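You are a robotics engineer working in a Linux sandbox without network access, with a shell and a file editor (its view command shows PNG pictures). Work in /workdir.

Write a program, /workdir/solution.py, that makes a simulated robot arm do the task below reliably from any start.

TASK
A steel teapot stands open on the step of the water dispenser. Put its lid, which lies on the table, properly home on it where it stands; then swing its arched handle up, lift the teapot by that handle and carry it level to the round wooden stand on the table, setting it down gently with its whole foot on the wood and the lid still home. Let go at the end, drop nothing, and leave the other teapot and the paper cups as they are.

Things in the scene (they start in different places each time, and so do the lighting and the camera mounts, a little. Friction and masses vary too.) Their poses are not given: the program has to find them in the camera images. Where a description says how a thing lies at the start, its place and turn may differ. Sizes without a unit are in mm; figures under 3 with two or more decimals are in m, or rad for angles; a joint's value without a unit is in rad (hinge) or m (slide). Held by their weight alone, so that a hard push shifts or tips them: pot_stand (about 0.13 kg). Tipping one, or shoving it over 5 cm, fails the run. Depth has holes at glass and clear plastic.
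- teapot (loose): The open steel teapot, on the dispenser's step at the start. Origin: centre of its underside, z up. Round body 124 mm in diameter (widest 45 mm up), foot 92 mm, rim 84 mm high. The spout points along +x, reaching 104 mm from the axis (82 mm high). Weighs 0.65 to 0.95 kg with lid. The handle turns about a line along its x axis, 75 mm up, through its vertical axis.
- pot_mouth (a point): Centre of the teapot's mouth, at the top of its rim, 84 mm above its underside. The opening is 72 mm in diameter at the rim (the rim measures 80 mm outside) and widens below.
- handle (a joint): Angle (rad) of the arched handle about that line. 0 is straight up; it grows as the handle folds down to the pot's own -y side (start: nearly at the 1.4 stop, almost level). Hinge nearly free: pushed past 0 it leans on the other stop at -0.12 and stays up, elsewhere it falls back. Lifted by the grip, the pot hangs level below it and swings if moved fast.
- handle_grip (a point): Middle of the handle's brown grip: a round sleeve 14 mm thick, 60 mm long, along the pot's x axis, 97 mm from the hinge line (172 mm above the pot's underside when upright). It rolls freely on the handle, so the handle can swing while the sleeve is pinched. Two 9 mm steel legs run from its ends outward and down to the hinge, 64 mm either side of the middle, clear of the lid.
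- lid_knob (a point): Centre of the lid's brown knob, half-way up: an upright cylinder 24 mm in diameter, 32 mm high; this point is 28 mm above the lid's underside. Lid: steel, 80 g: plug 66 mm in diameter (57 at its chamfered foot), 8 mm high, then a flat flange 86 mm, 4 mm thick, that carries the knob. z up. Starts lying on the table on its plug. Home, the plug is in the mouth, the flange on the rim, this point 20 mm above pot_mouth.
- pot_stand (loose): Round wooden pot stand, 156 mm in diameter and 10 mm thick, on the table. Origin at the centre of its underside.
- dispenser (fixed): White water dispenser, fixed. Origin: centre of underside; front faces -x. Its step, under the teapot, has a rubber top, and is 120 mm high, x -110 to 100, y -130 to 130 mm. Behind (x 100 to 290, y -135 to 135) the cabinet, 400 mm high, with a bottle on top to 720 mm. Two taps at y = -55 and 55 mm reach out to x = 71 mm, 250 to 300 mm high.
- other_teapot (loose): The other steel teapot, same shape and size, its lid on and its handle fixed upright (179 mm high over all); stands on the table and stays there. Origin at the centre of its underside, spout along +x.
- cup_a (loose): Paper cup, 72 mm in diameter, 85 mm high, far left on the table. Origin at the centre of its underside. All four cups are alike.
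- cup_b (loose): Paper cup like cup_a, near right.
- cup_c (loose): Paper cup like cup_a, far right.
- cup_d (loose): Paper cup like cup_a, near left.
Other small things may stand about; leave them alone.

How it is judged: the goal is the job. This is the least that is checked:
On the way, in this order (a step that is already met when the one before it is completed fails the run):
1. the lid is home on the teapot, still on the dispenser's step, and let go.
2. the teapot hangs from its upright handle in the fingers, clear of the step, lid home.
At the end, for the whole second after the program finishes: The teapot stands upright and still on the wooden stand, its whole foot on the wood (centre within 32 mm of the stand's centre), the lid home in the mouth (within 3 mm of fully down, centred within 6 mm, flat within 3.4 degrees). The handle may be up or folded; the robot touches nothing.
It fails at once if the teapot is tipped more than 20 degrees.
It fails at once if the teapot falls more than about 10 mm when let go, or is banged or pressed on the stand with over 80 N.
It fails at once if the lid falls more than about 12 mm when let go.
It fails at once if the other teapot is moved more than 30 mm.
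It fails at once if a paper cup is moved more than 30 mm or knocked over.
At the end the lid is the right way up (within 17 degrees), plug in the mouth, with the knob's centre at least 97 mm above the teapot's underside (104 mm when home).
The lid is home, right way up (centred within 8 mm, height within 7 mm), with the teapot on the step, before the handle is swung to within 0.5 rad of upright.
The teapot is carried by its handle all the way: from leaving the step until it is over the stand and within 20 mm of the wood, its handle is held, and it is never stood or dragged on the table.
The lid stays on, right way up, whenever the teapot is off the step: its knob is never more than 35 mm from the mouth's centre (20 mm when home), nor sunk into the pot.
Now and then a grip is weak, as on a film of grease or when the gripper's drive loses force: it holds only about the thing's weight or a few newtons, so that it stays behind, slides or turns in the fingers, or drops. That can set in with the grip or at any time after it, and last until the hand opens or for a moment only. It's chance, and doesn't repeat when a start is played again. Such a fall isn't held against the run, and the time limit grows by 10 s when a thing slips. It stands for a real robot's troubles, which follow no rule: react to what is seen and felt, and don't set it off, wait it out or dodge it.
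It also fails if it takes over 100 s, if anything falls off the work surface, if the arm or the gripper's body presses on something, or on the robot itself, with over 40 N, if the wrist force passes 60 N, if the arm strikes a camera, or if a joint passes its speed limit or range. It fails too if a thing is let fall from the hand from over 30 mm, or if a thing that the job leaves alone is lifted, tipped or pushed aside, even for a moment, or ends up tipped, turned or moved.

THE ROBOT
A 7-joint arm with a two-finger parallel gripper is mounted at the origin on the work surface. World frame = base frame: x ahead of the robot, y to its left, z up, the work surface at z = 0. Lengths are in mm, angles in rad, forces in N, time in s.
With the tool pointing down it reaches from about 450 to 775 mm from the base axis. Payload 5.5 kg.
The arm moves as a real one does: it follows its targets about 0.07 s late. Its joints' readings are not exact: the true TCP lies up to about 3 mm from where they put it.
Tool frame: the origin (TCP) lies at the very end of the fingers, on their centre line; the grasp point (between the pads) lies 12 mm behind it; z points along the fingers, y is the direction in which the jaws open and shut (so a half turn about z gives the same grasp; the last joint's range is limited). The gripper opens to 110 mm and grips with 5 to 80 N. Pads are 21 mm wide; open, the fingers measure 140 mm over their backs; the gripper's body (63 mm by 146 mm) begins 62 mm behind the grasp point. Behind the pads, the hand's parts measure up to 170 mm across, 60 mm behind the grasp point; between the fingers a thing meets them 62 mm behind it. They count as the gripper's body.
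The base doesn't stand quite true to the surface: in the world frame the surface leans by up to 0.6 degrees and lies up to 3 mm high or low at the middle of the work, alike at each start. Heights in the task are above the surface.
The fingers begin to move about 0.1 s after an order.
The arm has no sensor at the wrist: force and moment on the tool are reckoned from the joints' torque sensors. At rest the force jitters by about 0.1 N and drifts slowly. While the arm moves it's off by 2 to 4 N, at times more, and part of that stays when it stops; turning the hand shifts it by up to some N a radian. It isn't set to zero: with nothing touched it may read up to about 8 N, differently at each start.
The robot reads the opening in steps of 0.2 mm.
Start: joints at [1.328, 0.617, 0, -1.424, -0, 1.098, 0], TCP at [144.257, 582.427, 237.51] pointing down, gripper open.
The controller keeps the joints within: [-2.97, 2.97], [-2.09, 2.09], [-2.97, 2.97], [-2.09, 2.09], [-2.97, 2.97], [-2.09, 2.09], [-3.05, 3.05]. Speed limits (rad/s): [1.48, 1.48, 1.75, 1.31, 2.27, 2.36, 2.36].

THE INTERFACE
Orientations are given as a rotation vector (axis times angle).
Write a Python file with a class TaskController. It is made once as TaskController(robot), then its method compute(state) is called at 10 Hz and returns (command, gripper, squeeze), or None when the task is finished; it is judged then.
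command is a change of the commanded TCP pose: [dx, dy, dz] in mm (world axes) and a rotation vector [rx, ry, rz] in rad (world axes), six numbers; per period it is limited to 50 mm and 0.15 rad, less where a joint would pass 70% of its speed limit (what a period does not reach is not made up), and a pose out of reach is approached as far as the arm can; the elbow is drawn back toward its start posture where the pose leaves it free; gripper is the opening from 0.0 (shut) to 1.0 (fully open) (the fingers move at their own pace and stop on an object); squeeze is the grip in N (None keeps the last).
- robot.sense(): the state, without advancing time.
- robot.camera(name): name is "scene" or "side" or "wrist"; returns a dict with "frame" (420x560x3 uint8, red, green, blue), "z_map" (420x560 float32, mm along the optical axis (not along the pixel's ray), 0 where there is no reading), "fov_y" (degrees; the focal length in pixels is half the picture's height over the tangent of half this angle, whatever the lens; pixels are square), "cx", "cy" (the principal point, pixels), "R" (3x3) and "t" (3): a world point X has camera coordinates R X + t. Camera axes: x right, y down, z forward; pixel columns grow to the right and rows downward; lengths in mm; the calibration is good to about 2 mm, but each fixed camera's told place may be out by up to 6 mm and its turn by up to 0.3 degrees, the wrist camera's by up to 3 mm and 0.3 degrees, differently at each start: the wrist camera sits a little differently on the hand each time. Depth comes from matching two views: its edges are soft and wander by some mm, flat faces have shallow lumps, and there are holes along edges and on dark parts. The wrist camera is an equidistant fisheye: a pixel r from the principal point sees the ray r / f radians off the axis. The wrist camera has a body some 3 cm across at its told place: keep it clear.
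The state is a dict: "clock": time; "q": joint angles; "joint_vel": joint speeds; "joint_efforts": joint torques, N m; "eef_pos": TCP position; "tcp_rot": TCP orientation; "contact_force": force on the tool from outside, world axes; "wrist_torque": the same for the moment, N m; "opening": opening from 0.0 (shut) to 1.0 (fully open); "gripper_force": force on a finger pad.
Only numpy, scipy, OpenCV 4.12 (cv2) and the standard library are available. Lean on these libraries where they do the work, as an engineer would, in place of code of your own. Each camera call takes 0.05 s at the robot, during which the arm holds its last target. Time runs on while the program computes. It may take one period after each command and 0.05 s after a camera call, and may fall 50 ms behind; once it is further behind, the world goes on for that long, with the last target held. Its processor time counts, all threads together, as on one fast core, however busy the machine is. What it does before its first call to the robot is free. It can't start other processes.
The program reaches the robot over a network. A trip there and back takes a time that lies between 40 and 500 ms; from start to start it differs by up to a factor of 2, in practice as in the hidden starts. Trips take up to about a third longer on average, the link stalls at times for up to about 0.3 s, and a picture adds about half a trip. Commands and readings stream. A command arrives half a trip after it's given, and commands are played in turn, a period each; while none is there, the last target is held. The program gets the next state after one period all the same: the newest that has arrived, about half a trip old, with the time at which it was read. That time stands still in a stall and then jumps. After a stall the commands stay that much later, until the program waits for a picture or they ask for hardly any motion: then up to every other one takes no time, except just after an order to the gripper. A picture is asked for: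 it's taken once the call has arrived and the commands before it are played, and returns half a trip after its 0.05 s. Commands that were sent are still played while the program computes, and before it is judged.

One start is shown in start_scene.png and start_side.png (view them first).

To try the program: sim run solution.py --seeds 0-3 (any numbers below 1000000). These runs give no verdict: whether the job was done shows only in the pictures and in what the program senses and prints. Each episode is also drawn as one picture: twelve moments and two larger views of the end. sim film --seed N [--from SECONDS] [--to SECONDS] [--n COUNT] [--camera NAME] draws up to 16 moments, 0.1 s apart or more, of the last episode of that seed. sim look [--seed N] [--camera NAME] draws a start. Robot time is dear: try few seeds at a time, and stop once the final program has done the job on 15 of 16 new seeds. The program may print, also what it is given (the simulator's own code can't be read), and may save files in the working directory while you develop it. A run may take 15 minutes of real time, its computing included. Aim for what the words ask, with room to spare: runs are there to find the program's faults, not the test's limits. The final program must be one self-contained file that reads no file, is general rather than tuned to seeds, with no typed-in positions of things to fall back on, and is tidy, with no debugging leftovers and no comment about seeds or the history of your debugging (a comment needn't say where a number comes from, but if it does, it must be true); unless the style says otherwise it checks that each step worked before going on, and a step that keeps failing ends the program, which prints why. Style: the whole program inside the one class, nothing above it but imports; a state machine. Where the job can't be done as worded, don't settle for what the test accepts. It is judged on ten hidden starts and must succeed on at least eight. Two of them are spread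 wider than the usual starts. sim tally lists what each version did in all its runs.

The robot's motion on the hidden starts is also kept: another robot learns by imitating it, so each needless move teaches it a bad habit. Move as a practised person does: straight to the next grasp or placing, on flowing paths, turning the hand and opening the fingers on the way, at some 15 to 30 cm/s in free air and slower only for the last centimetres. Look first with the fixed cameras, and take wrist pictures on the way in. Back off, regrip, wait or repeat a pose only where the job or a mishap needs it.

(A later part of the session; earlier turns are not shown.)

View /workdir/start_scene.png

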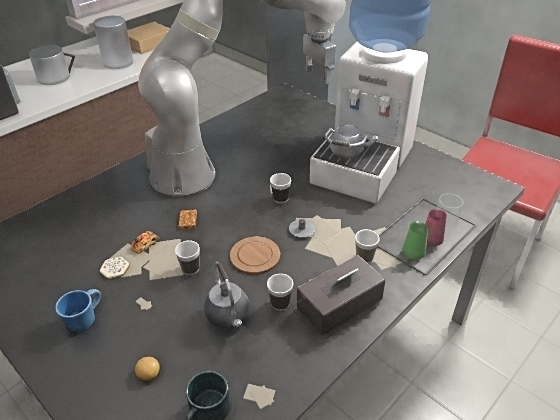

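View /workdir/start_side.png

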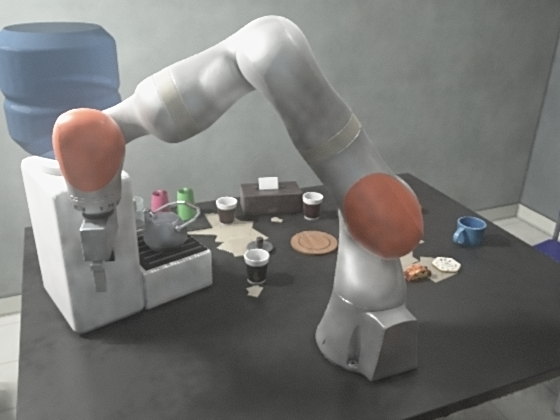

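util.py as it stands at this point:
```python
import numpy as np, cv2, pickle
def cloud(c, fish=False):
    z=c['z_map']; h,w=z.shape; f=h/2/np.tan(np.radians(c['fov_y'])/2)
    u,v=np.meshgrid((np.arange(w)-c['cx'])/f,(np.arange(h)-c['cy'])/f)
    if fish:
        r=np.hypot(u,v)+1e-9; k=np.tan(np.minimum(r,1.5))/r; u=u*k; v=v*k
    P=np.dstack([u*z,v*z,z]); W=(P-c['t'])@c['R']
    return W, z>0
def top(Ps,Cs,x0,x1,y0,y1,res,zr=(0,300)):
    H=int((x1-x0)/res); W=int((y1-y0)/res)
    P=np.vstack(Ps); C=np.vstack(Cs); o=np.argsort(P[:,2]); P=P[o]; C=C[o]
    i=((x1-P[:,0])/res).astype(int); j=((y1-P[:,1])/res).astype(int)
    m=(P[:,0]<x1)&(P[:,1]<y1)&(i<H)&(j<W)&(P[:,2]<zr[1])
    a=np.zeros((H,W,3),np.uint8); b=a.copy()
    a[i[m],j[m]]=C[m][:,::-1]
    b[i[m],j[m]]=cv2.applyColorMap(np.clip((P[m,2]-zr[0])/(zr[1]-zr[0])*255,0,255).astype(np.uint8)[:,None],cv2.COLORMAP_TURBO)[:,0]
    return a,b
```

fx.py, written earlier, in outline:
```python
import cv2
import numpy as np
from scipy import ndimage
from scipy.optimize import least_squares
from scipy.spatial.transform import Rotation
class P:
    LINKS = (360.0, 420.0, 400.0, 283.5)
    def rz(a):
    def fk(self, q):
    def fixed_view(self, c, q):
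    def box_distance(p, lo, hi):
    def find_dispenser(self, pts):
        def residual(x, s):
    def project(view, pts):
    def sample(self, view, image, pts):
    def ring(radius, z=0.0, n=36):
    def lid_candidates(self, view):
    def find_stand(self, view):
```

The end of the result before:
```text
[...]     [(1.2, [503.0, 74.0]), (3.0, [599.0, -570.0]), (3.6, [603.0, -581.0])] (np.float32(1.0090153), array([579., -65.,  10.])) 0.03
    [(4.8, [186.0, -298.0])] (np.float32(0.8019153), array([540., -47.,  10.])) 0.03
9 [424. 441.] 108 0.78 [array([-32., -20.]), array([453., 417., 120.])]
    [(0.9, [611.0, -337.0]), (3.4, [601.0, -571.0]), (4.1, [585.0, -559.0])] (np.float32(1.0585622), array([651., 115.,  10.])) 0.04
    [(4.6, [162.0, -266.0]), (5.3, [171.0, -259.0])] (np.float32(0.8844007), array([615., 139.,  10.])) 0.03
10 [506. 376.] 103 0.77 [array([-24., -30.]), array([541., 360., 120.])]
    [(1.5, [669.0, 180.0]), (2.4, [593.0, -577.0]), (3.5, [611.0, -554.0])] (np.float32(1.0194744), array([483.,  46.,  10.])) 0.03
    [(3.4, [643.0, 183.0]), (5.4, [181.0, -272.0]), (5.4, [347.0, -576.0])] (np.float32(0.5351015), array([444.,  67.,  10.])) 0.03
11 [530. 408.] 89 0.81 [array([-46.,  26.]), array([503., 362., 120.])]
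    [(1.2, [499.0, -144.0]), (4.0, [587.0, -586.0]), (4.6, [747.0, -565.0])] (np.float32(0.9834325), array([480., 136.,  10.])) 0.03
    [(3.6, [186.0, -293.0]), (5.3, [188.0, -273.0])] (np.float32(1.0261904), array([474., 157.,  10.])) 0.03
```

```bash
cd /workdir; cp fx.py probe.py; cat >> probe.py <<'E'

import pickle, os
class TaskController(P):
    def __init__(s, robot):
        s.r=robot; s.g=s.script(); s.log=[]; s.pics=[]
    def compute(s, st):
        s.st=st
        c=next(s.g,None)
        if c is not None: s.log.append((st,s.p.copy(),s.R.copy()))
        return c
    def move(s,p,R,T,op=.5):
        p0,R0=s.p.copy(),s.R.copy(); w=Rotation.from_matrix(R@R0.T).as_rotvec(); n=int(T*10)
        for i in range(1,n+1):
            u=i/n; u=u*u*(3-2*u)
            q=p0+(p-p0)*u; Q=Rotation.from_rotvec(w*u).as_matrix()@R0
            c=np.r_[q-s.p,Rotation.from_matrix(Q@s.R.T).as_rotvec()]; s.p,s.R=q,Q
            yield c,op,20
    def tool(s,c,lean,tilt=.26):
        R=s.rz(c)@np.diag([-1,1,-1.])
        return Rotation.from_rotvec(tilt*np.array([-np.sin(lean),np.cos(lean),0])).as_matrix()@R
    def pic(s,n):
        c=s.r.camera('wrist'); st=s.r.sense(); s.pics.append((n,c,st,s.p.copy(),s.R.copy())); print(n,st['clock'],(st['eef_pos']-s.p).round(1),st['q'].round(2))
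    def script(s):
        st=s.st; s.p=st['eef_pos'].copy(); s.R=Rotation.from_rotvec(st['tcp_rot']).as_matrix()
        cam=s.r.camera('scene'); v=s.fixed_view(cam,st['q']); D,_=s.find_dispenser(v['pts'][v['ok']]); pot=s.rough_pot(v,D)[1]; lid=s.lid_candidates(v)[0][1]; stand=s.find_stand(v)[1]
        e=np.array([np.cos(D[2]),np.sin(D[2]),0]); Z=np.array([0,0,1.])
        R=s.tool(D[2],D[2]+np.pi)
        yield from s.move(np.array([200,380,380.]),s.R,1.6)
        yield from s.move(pot-130*e+Z*170,R,2); s.pic('pot130')
        yield from s.move(pot-40*e+Z*180,R,1); s.pic('pot40')
        yield from s.move(pot-200*e+Z*170,R,1.2)
        c=np.arctan2(lid[1],lid[0])+1.0; R2=s.tool(c,c+np.pi)
        yield from s.move(lid+Z*260,R2,2.5); s.pic('lid260')
        yield from s.move(lid+Z*140,R2,1); s.pic('lid140')
        i=0
        while os.path.exists(f'/workdir/data/pr{i}.pkl'): i+=1
        pickle.dump(dict(pics=s.pics,log=s.log,D=D,pot=pot,lid=lid,stand=stand,scene=cam),open(f'/workdir/data/pr{i}.pkl','wb'))
E
sim run probe.py --seeds 2-4; python3 -c "
from util import *
rows=[]
for k in range(3):
  d=pickle.load(open(f'data/pr{k}.pkl','rb'))
  rows.append(np.hstack([p[1]['frame'][:,:,::-1] for p in d['pics']]))
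cv2.imwrite('m.png',np.vstack(rows))
rows=[]
for k in range(3):
  d=pickle.load(open(f'data/pr{k}.pkl','rb'));r=[]
  for p,(a,b) in zip(d['pics'],((110,230),(110,230),(-10,60),(-10,60))):
    W,m=cloud(p[1],True);im=cv2.applyColorMap(np.clip((W[...,2]-a)/(b-a)*255,0,255).astype(np.uint8),cv2.COLORMAP_TURBO);im[~m]=0;r.append(im)
  rows.append(np.hstack(r))
cv2.imwrite('m2.png',np.vstack(rows))
"
```

View /workdir/m.png

View /workdir/m2.png

```text
seed 2: ran (11.85 s, 0.12 s of it while the program computed)
  peaks (forces smoothed over 0.04 s; joint_speed as a share of its limit): {'wrist_N': 2.87, 'joint_speed': 0.33}
  printed:
    pot130 4.0917 [ 0.  -0.1 -0. ] [ 0.53  0.27 -0.22 -1.84  0.35  0.93 -1.2 ]
    pot40 5.3083 [-0.  0. -0.] [ 0.57  0.37 -0.11 -1.67  0.29  0.95 -1.  ]
    lid260 9.25 [-0. -0. -0.] [ 0.06  0.72 -0.04 -1.22  0.29  1.1  -1.22]
    lid140 10.4917 [-0.1 -0.  -0.1] [ 0.02  0.85  0.03 -1.31  0.27  0.88 -1.26]
seed 3: ran (12.02 s, 0.12 s of it while the program computed)
  peaks (forces smoothed over 0.04 s; joint_speed as a share of its limit): {'wrist_N': 1.95, 'joint_speed': 0.53}
  printed:
    pot130 4.1417 [ 0.  -0.1 -0.1] [ 0.37  0.72 -0.01 -1.14  0.27  1.32 -1.75]
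    pot40 5.4083 [-0.1  0.1  0. ] [ 0.48  0.7   0.05 -1.14  0.24  1.3  -1.59]
    lid260 9.3833 [-0. -0.  0.] [-0.    0.34 -0.06 -1.82  0.33  0.9  -1.33]
    lid140 10.6583 [-0.1 -0.  -0.1] [-0.07  0.54  0.02 -1.9   0.39  0.62 -1.44]
seed 4: ran (11.98 s, 0.06 s of it while the program computed)
  peaks (forces smoothed over 0.04 s; joint_speed as a share of its limit): {'wrist_N': 1.64, 'joint_speed': 0.44}
  printed:
    pot130 4.2333 [ 0. -0. -0.] [ 0.44  0.59 -0.04 -1.36  0.3   1.17 -1.52]
    pot40 5.4667 [-0.1  0.1 -0. ] [ 0.55  0.63  0.03 -1.26  0.25  1.18 -1.34]
    lid260 9.3917 [-0. -0. -0.] [ 0.24  0.63  0.02 -1.38  0.26  1.04 -1.22]
    lid140 10.625 [-0.1 -0.  -0.1] [ 0.2   0.78  0.07 -1.46  0.25  0.81 -1.27]
seed 2 drawn, picture: /workdir/pics/film_15_2.png
seed 3 drawn, picture: /workdir/pics/film_15_3.png
seed 4 drawn, picture: /workdir/pics/film_15_4.png
3 run
```

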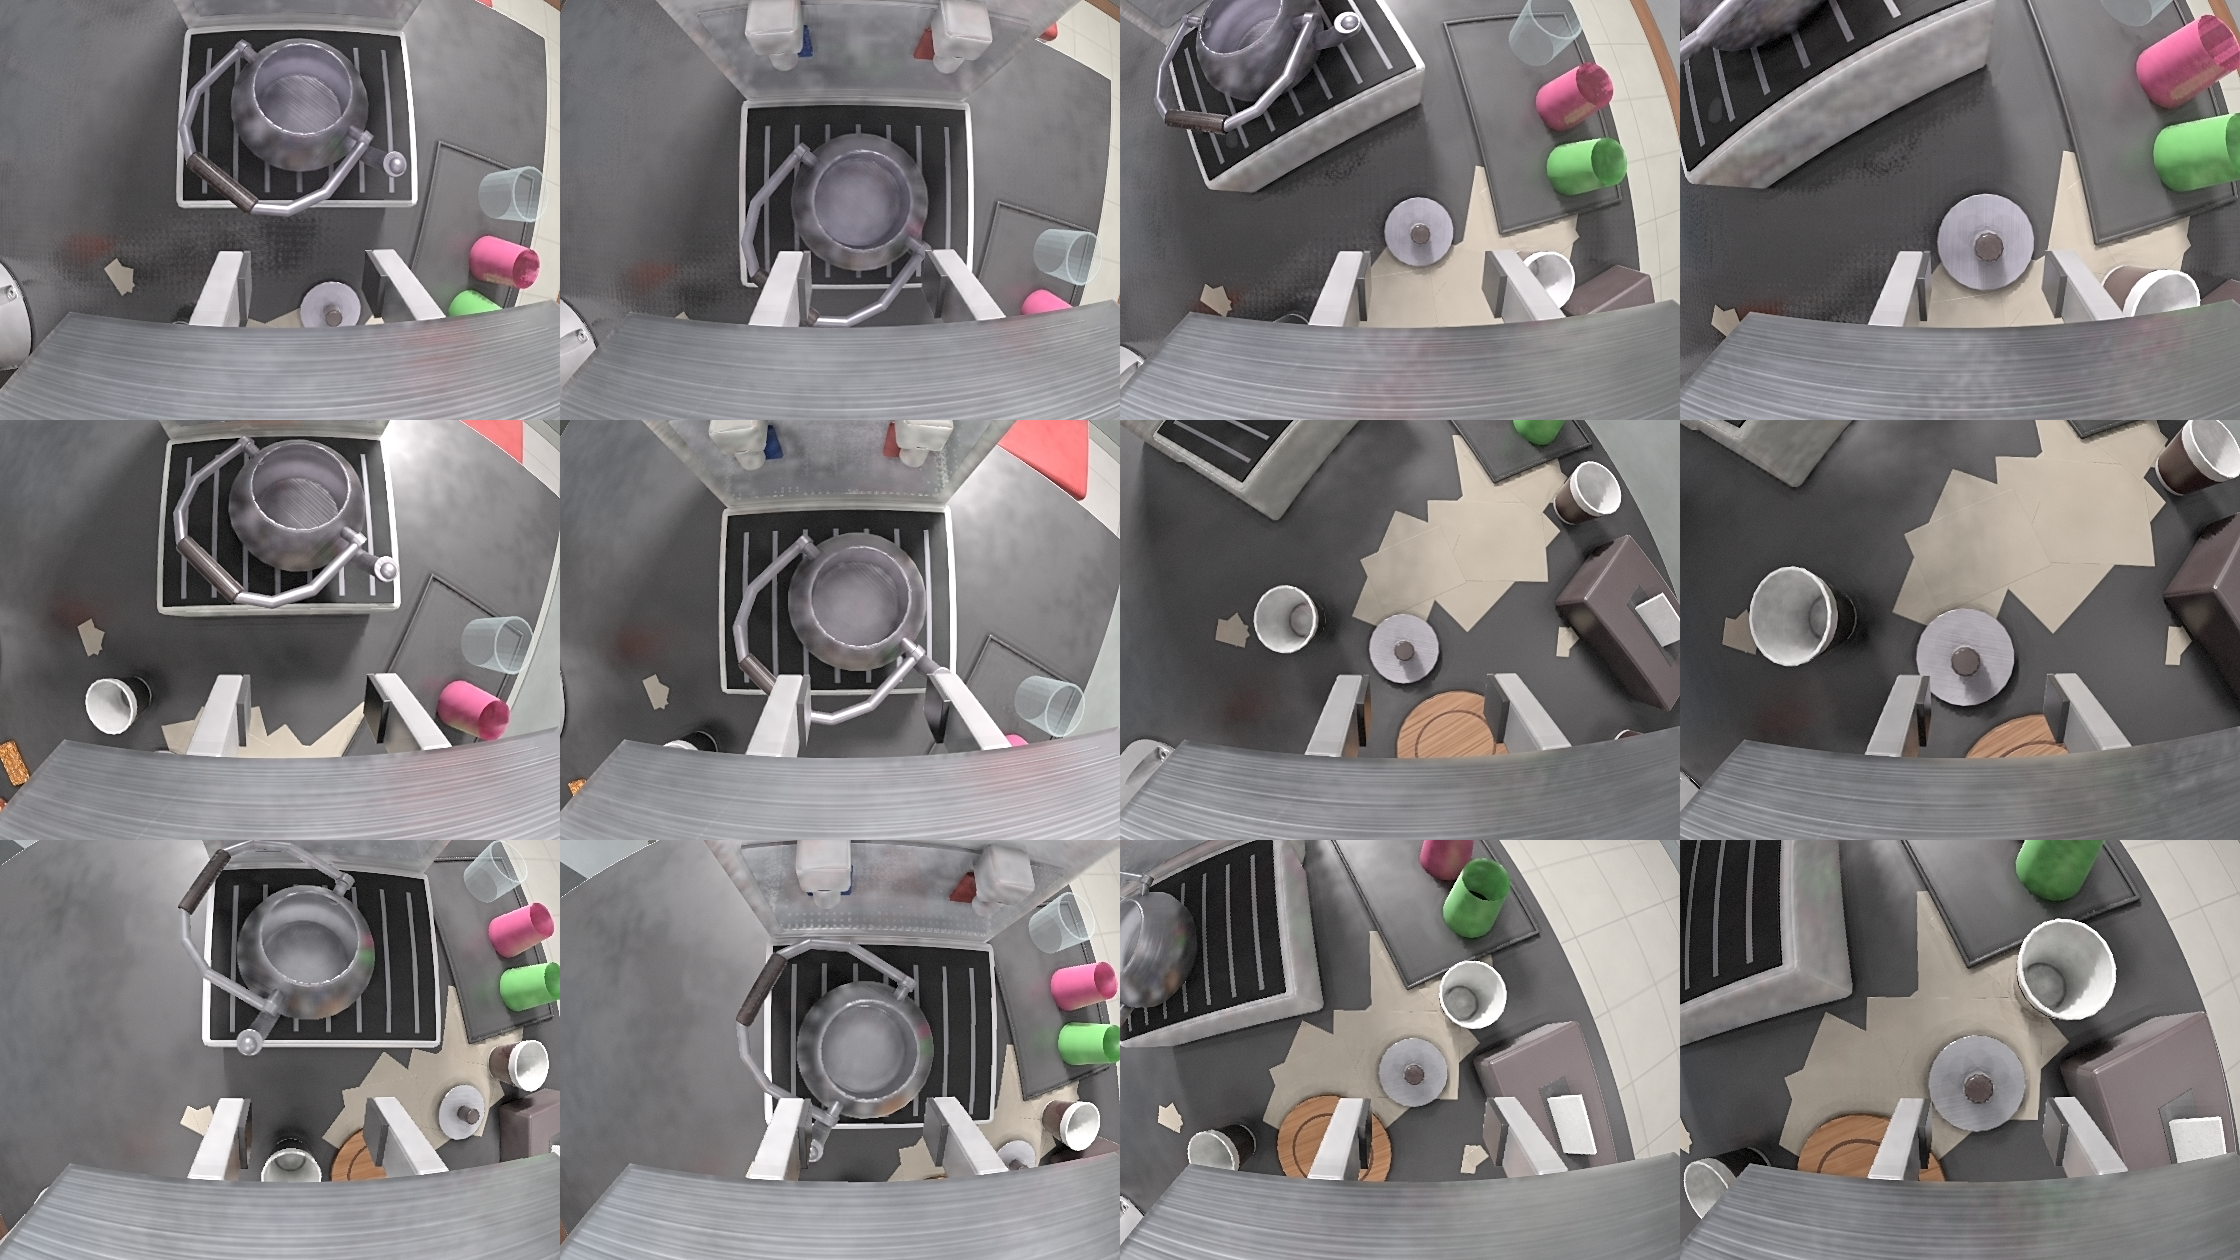

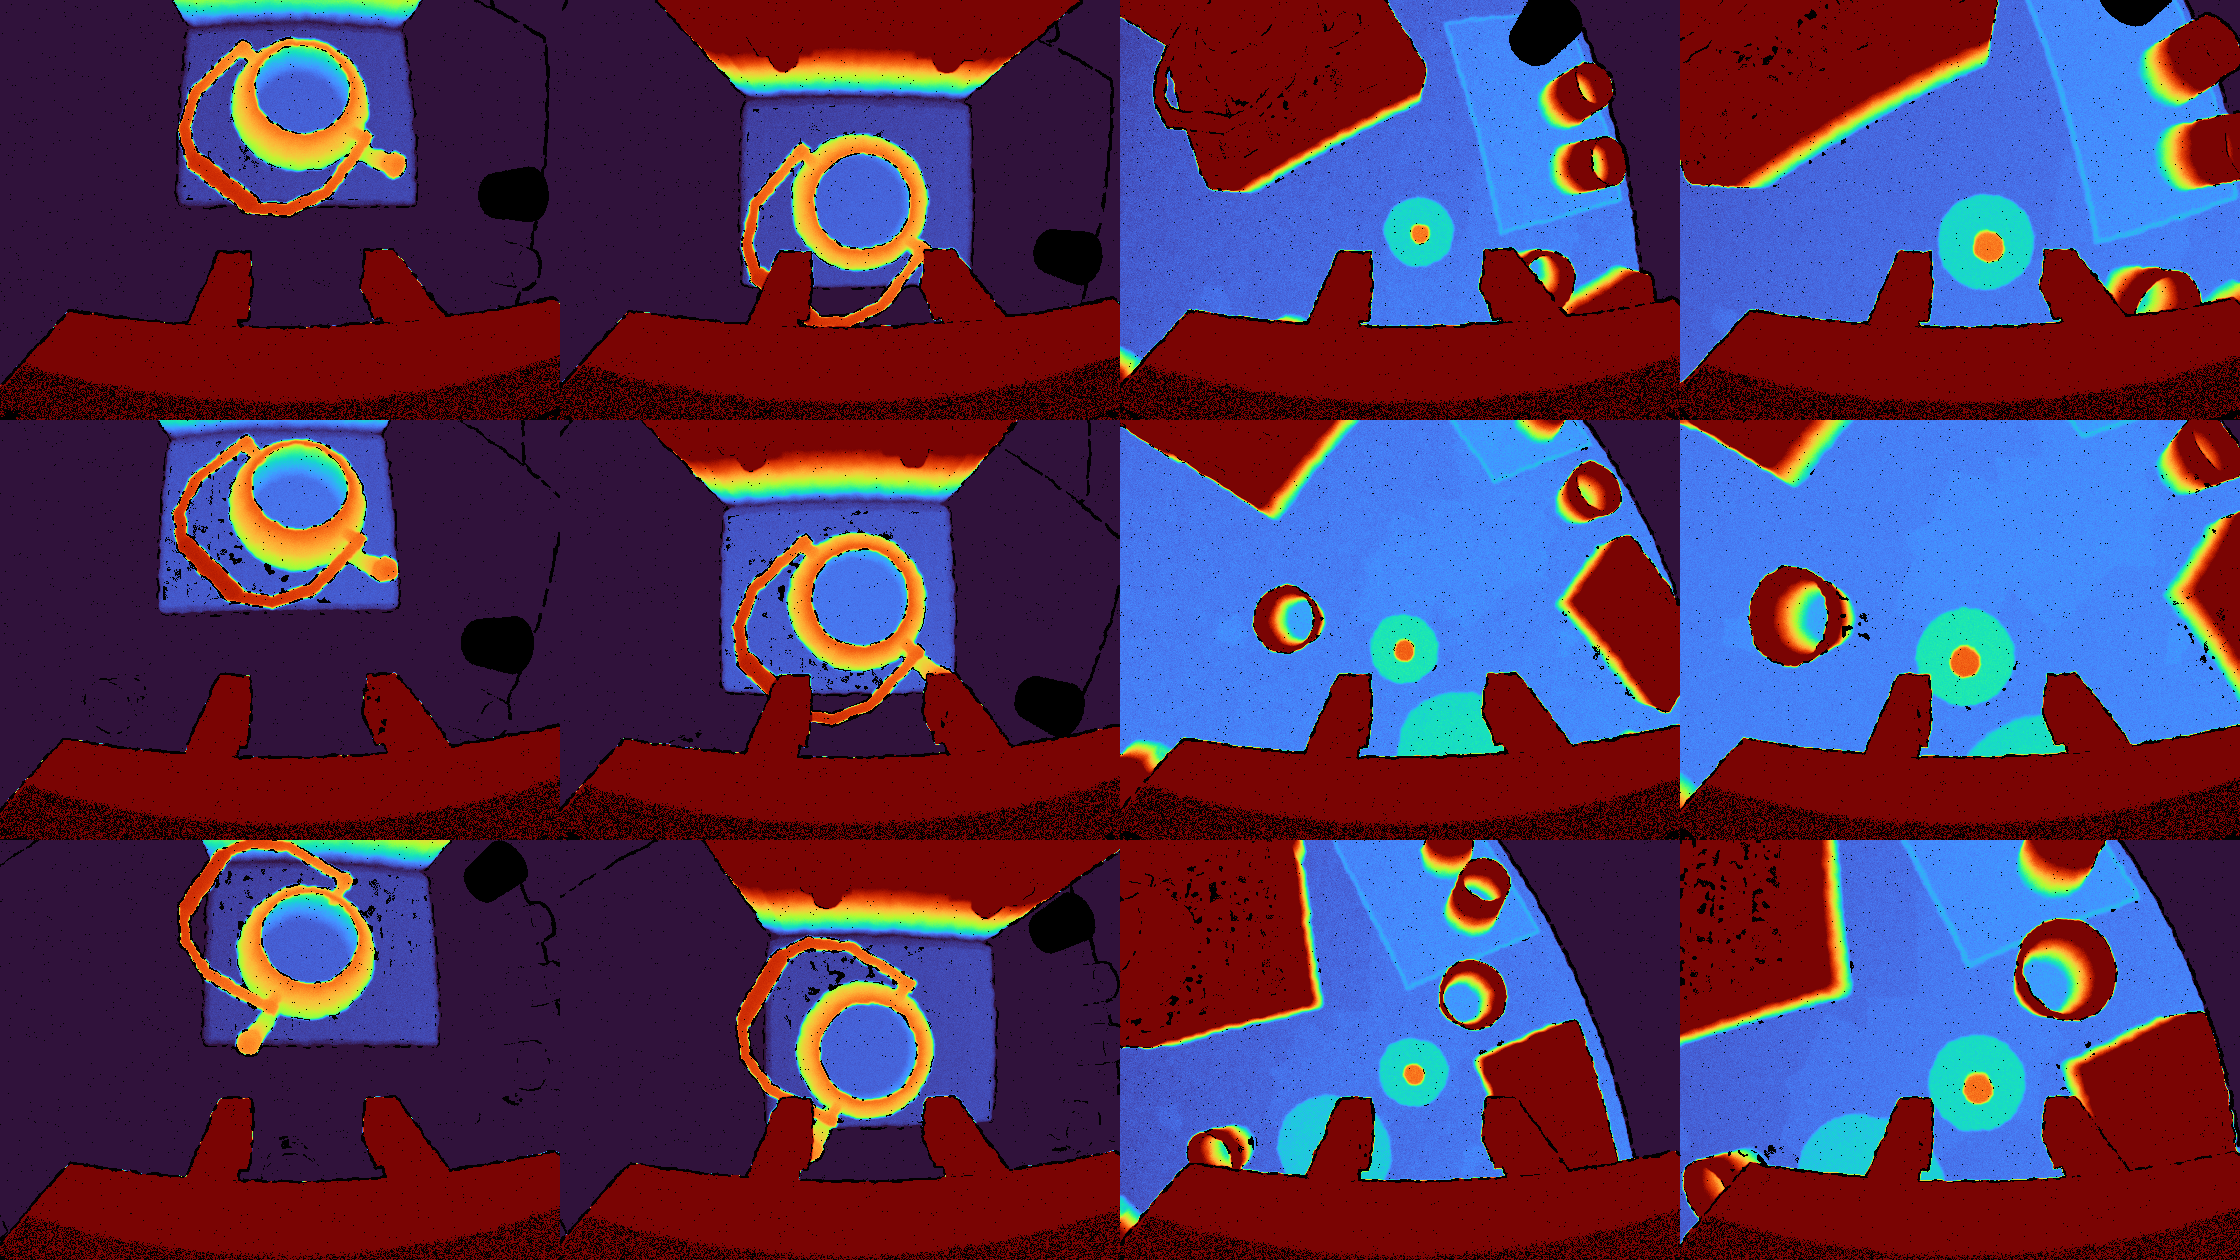

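```bash
cd /workdir; cat > a3.py <<'E'
from util import *
from fx import *
p=P(); ims=[]
for k in range(3):
  d=pickle.load(open(f'data/pr{k}.pkl','rb'))
  print('fixed',d['pot'].round(),d['lid'].round(),d['stand'])
  for n,c,st,cp,cR in d['pics']:
    W,m=cloud(c,True); X=W[m]
    print('  cam',(cR.T@(-c['R'].T@c['t']-cp)).round(2),end=' ')
    if n[:3]=='pot':
        X=X[(np.linalg.norm(X[:,:2]-d['pot'][:2],axis=1)<130)&(X[:,2]<235)]
        z0=np.median(X[(abs(X[:,2]-120)<10),2]); S=X[(X[:,2]>z0+60)&(X[:,2]<z0+75)]
        f=least_squares(lambda x:np.linalg.norm(S[:,:2]-x[:2],axis=1)-x[2]-x[3]*(S[:,2]-z0-68),np.r_[d['pot'][:2],53,-.6],loss='cauchy',f_scale=1)
        print(n,round(z0,1),f.x.round(1))
        L=X-[*f.x[:2],z0]; r=np.hypot(L[:,0],L[:,1])
        im=np.zeros((500,650,3),np.uint8); im[::50]=60; im[:,::50]=60
        im[np.clip(499-(L[:,2]*5).astype(int),0,499),np.clip((r*5).astype(int),0,649)]=255
        a,b=top([L[L[:,2]>50]],[np.zeros((len(L),3),np.uint8)[L[:,2]>50]],-125,125,-125,125,1,(50,105))
        ims.append(np.hstack([im,cv2.resize(b,None,fx=2,fy=2,interpolation=0)]))
    else:
        X=X[(np.linalg.norm(X[:,:2]-d['lid'][:2],axis=1)<70)&(X[:,2]<60)]
        K=X[X[:,2]>35];F=X[(X[:,2]>7)&(X[:,2]<22)&(np.linalg.norm(X[:,:2]-K[:,:2].mean(0),axis=1)<48)]
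        print(n,np.median(K,0).round(1),np.median(F,0).round(1),np.median(X[X[:,2]<7,2]).round(1))
  if k==0:
    for st,cp,cR in d['log'][:75:2]: print(round(st['clock'],2),(st['eef_pos']-cp).round(0),st['contact_force'].round(1),round(st['opening'],2))
cv2.imwrite('m.png',np.vstack([np.hstack(ims[0:2]),np.hstack(ims[2:4]),np.hstack(ims[4:6])]))
E
python3 a3.py
```

View /workdir/m.png

```text
fixed [502. 442. 120.] [607. 221.   0.] [ 543. -200.   10.]
  cam [ -72.19   13.46 -138.31] pot130 118.5 [507.3 436.6  51.4  -0.7]
  cam [ -70.04   12.36 -138.45] pot40 119.0 [508.1 436.7  51.6  -0.7]
  cam [ -71.48   12.5  -138.32] lid260 [614.5 217.3  43. ] [614.7 218.   11.3] -0.6
  cam [ -71.88   12.35 -140.07] lid140 [614.7 218.   43.1] [613.9 220.5  11.4] -0.5
0.0 [-1.  2. -2.] [-4.5 -1.  -1. ] 1.0
0.42 [ -5.  18. -13.] [-3.4 -0.  -1.5] 1.0
0.62 [-10.  36. -26.] [-3.2  0.8 -1.7] 0.55
0.81 [-14.  51. -36.] [-3.5  1.6 -2.1] 0.5
1.02 [-15.  55. -38.] [-3.9  1.3 -1.6] 0.5
1.22 [-15.  54. -38.] [-3.1  1.3 -2.8] 0.5
1.43 [-12.  44. -31.] [-2.3 -0.7 -1.4] 0.5
1.62 [ -8.  30. -21.] [-4.1 -1.8 -2.1] 0.5
1.82 [-5.  9. -5.] [-3.4 -0.1 -2.4] 0.5
2.02 [-20.   4.   5.] [-3.5  0.1 -1.1] 0.5
2.23 [-41.   8.  11.] [-5.   1.7 -1.2] 0.5
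2.41 [-61.  12.  16.] [-6.2  0.1 -0.8] 0.5
2.62 [-68.  13.  18.] [-5.7 -0.2 -1.2] 0.5
2.83 [-73.  14.  20.] [-4.5 -0.3  0.6] 0.5
3.02 [-71.  14.  19.] [-5.2 -0.1  0.4] 0.5
3.22 [-66.  13.  18.] [-3.2 -0.4  0.3] 0.5
3.41 [-54.  10.  15.] [-2.1 -1.9 -0.7] 0.5
3.62 [-31.   6.   8.] [-2.4 -0.3 -1.3] 0.5
3.83 [-8. -1.  2.] [-2.  -0.5 -1.1] 0.5
4.44 [  5. -18.  -2.] [-2.6 -2.  -1. ] 0.5
4.62 [  9. -34.  -4.] [-1.4 -4.  -2.8] 0.5
4.83 [  9. -36.  -4.] [-2.1 -2.  -0.7] 0.5
5.03 [  7. -26.  -3.] [-2.  -1.8 -1.2] 0.5
5.23 [ 1. -5. -1.] [-2.4 -3.1 -2. ] 0.5
5.66 [-6. 23.  1.] [-3.  -0.4 -2. ] 0.5
5.86 [-11.  45.   3.] [-1.4  0.8 -0.8] 0.5
6.06 [-14.  55.   4.] [-3.5  0.9 -1.5] 0.5
6.26 [-13.  52.   3.] [-3.4 -0.2 -0.6] 0.5
6.46 [-9. 36.  2.] [-1.9 -0.  -1.6] 0.5
6.66 [-3. 11.  1.] [-2.5 -0.9 -1.2] 0.5
6.86 [-2.  1.  1.] [-2.2 -0.9 -1.6] 0.5
7.07 [-4.  2.  2.] [-2.8 -0.3 -0.6] 0.5
7.26 [-7.  3.  4.] [-3.  -0.6 -0.4] 0.5
7.47 [-8.  4.  4.] [-3.3 -1.3 -1.9] 0.5
7.67 [-9.  4.  5.] [-4. -1. -2.] 0.5
7.85 [-10.   5.   5.] [-3.5  0.  -0.6] 0.5
8.06 [-9.  5.  5.] [-3.5 -0.5 -1.3] 0.5
8.26 [-9.  5.  5.] [-4.1  0.1 -0.5] 0.5
fixed [523. 419. 120.] [507.  42.   0.] [ 507. -113.   10.]
  cam [ -72.6    13.43 -138.17] pot130 121.9 [518.9 430.1  51.3  -0.6]
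  cam [ -70.07   12.32 -138.47] pot40 122.4 [519.6 430.5  51.4  -0.7]
  cam [ -72.03   12.36 -138.2 ] lid260 [500.3  48.5  45.1] [500.5  48.8  13.5] 1.7
  cam [ -71.91   12.34 -140.16] lid140 [500.   49.4  45.3] [502.9  51.9  13.7] 1.9
fixed [478. 346. 120.] [679.  92.   0.] [546.  37.  10.]
  cam [ -72.04   13.43 -138.42] pot130 118.5 [482.9 330.2  51.6  -0.6]
  cam [ -69.94   12.3  -138.46] pot40 119.2 [483.6 329.8  51.5  -0.7]
  cam [ -71.29   13.   -138.33] lid260 [679.3  88.8  43.3] [679.5  89.6  11.4] 0.3
  cam [ -71.88   12.35 -140.05] lid140 [678.9  89.2  43.8] [680.1  91.7  11.9] 0.7
```

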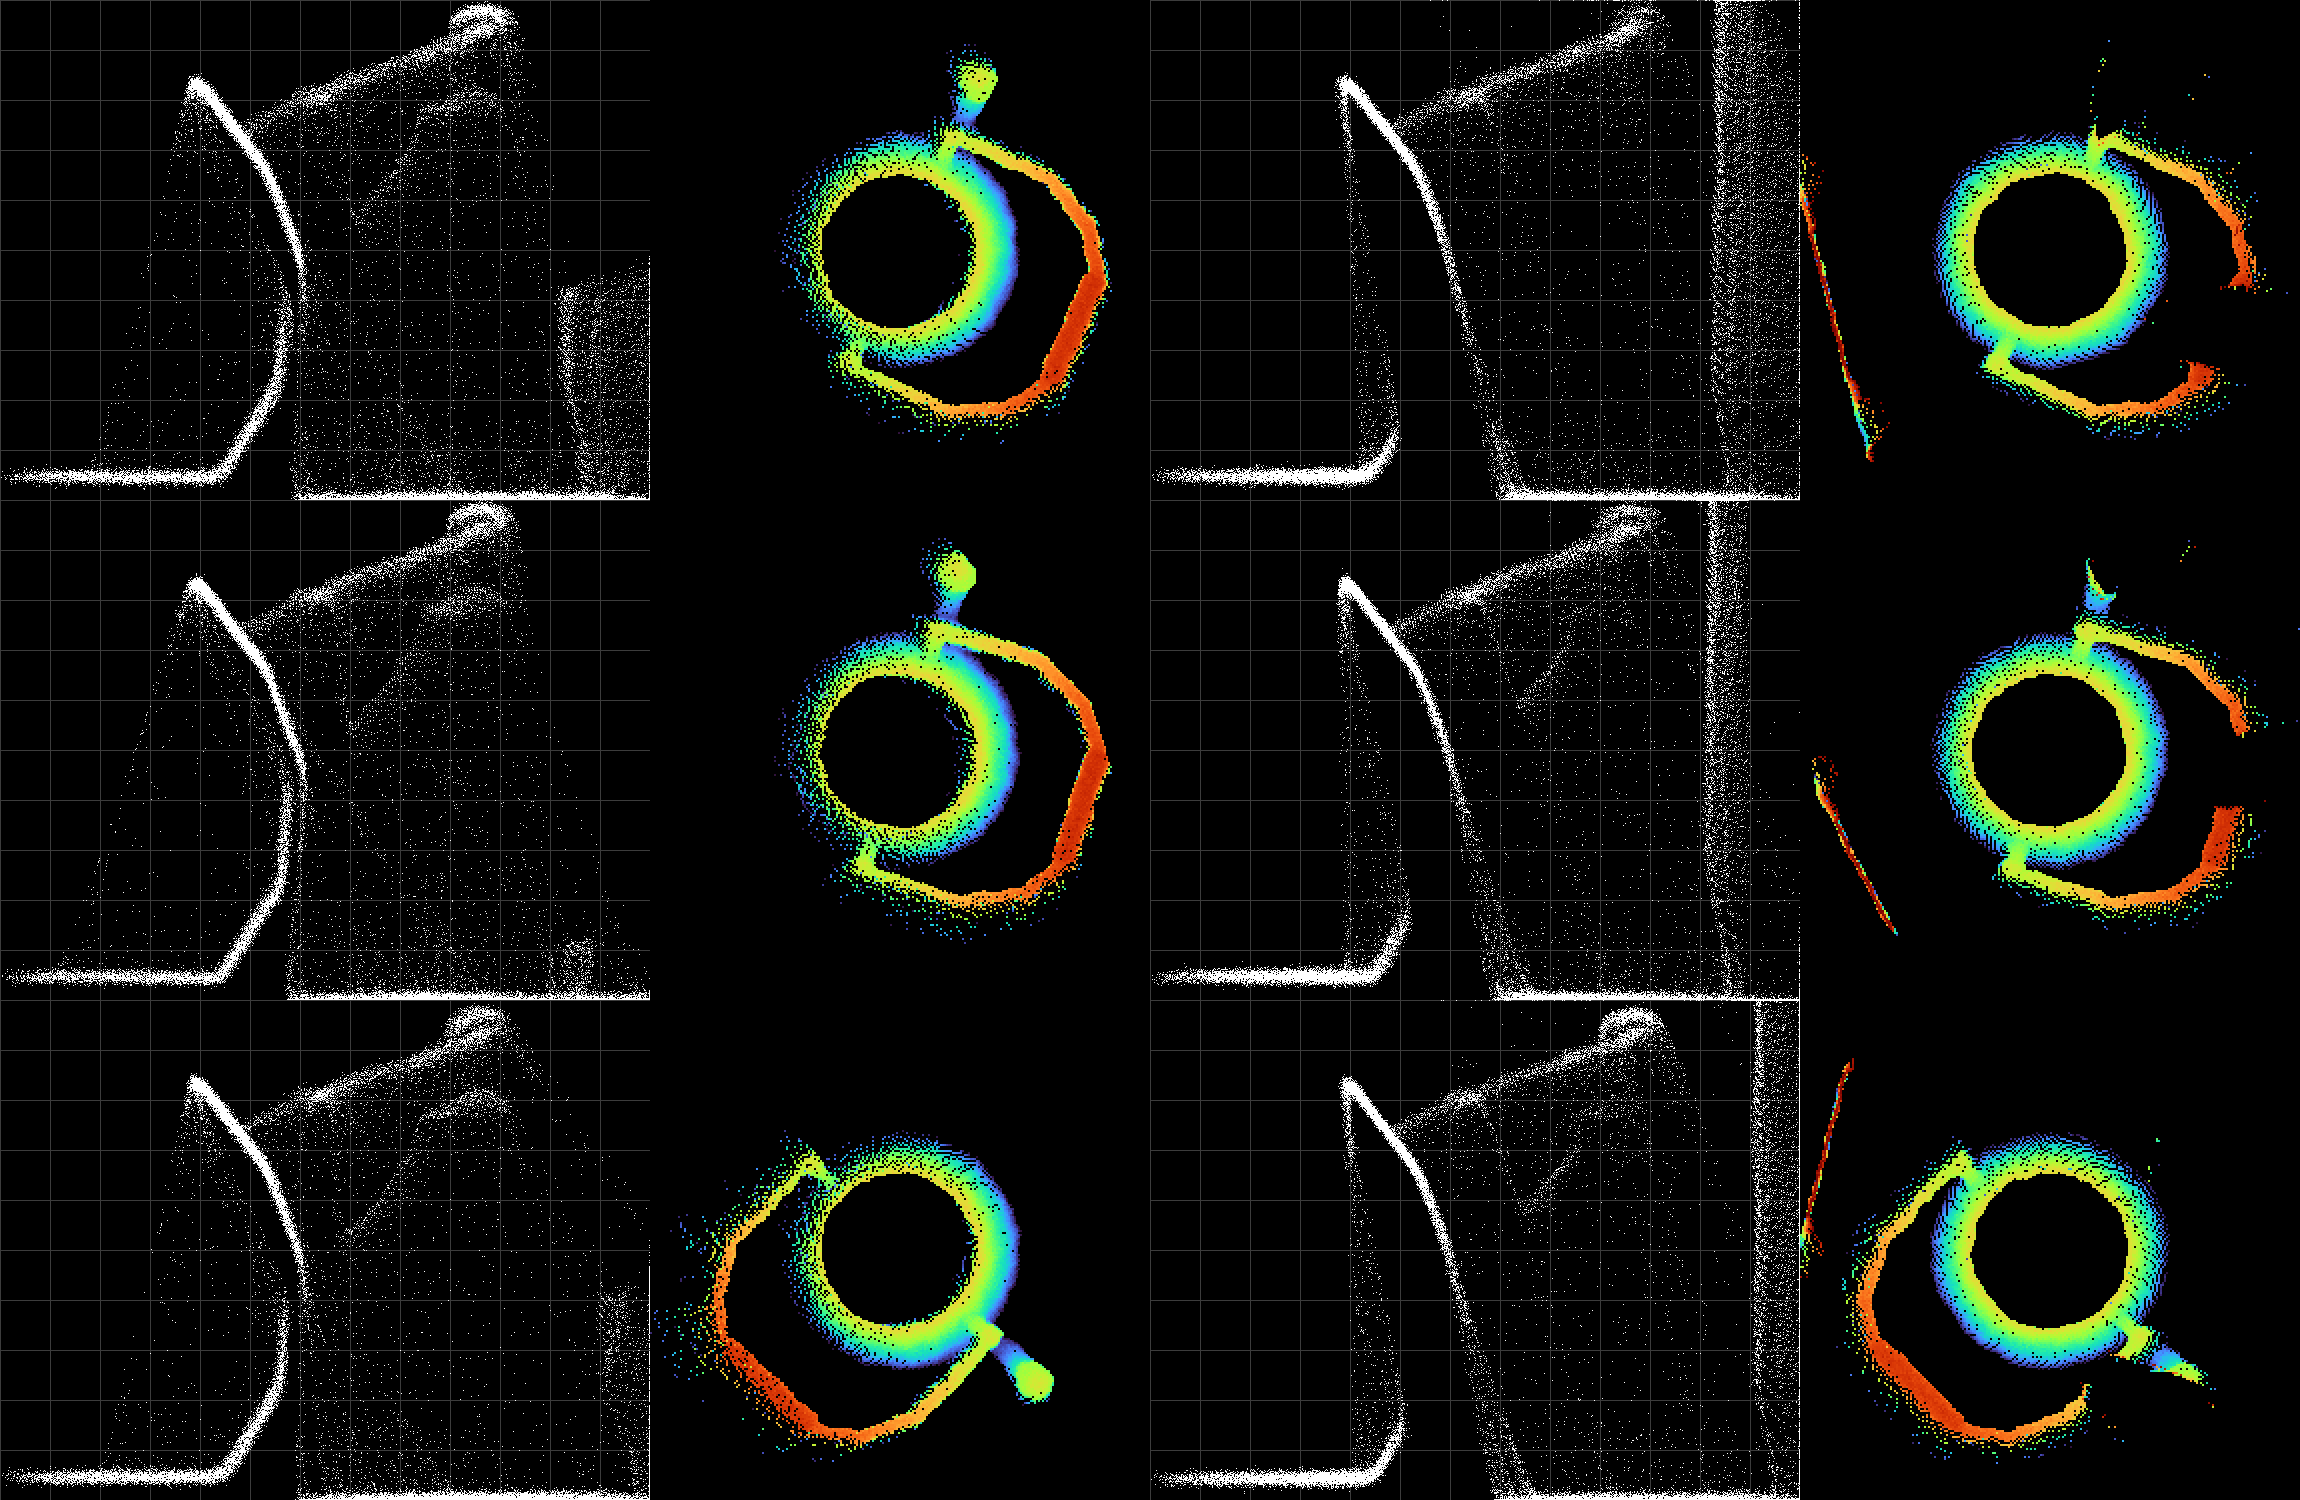

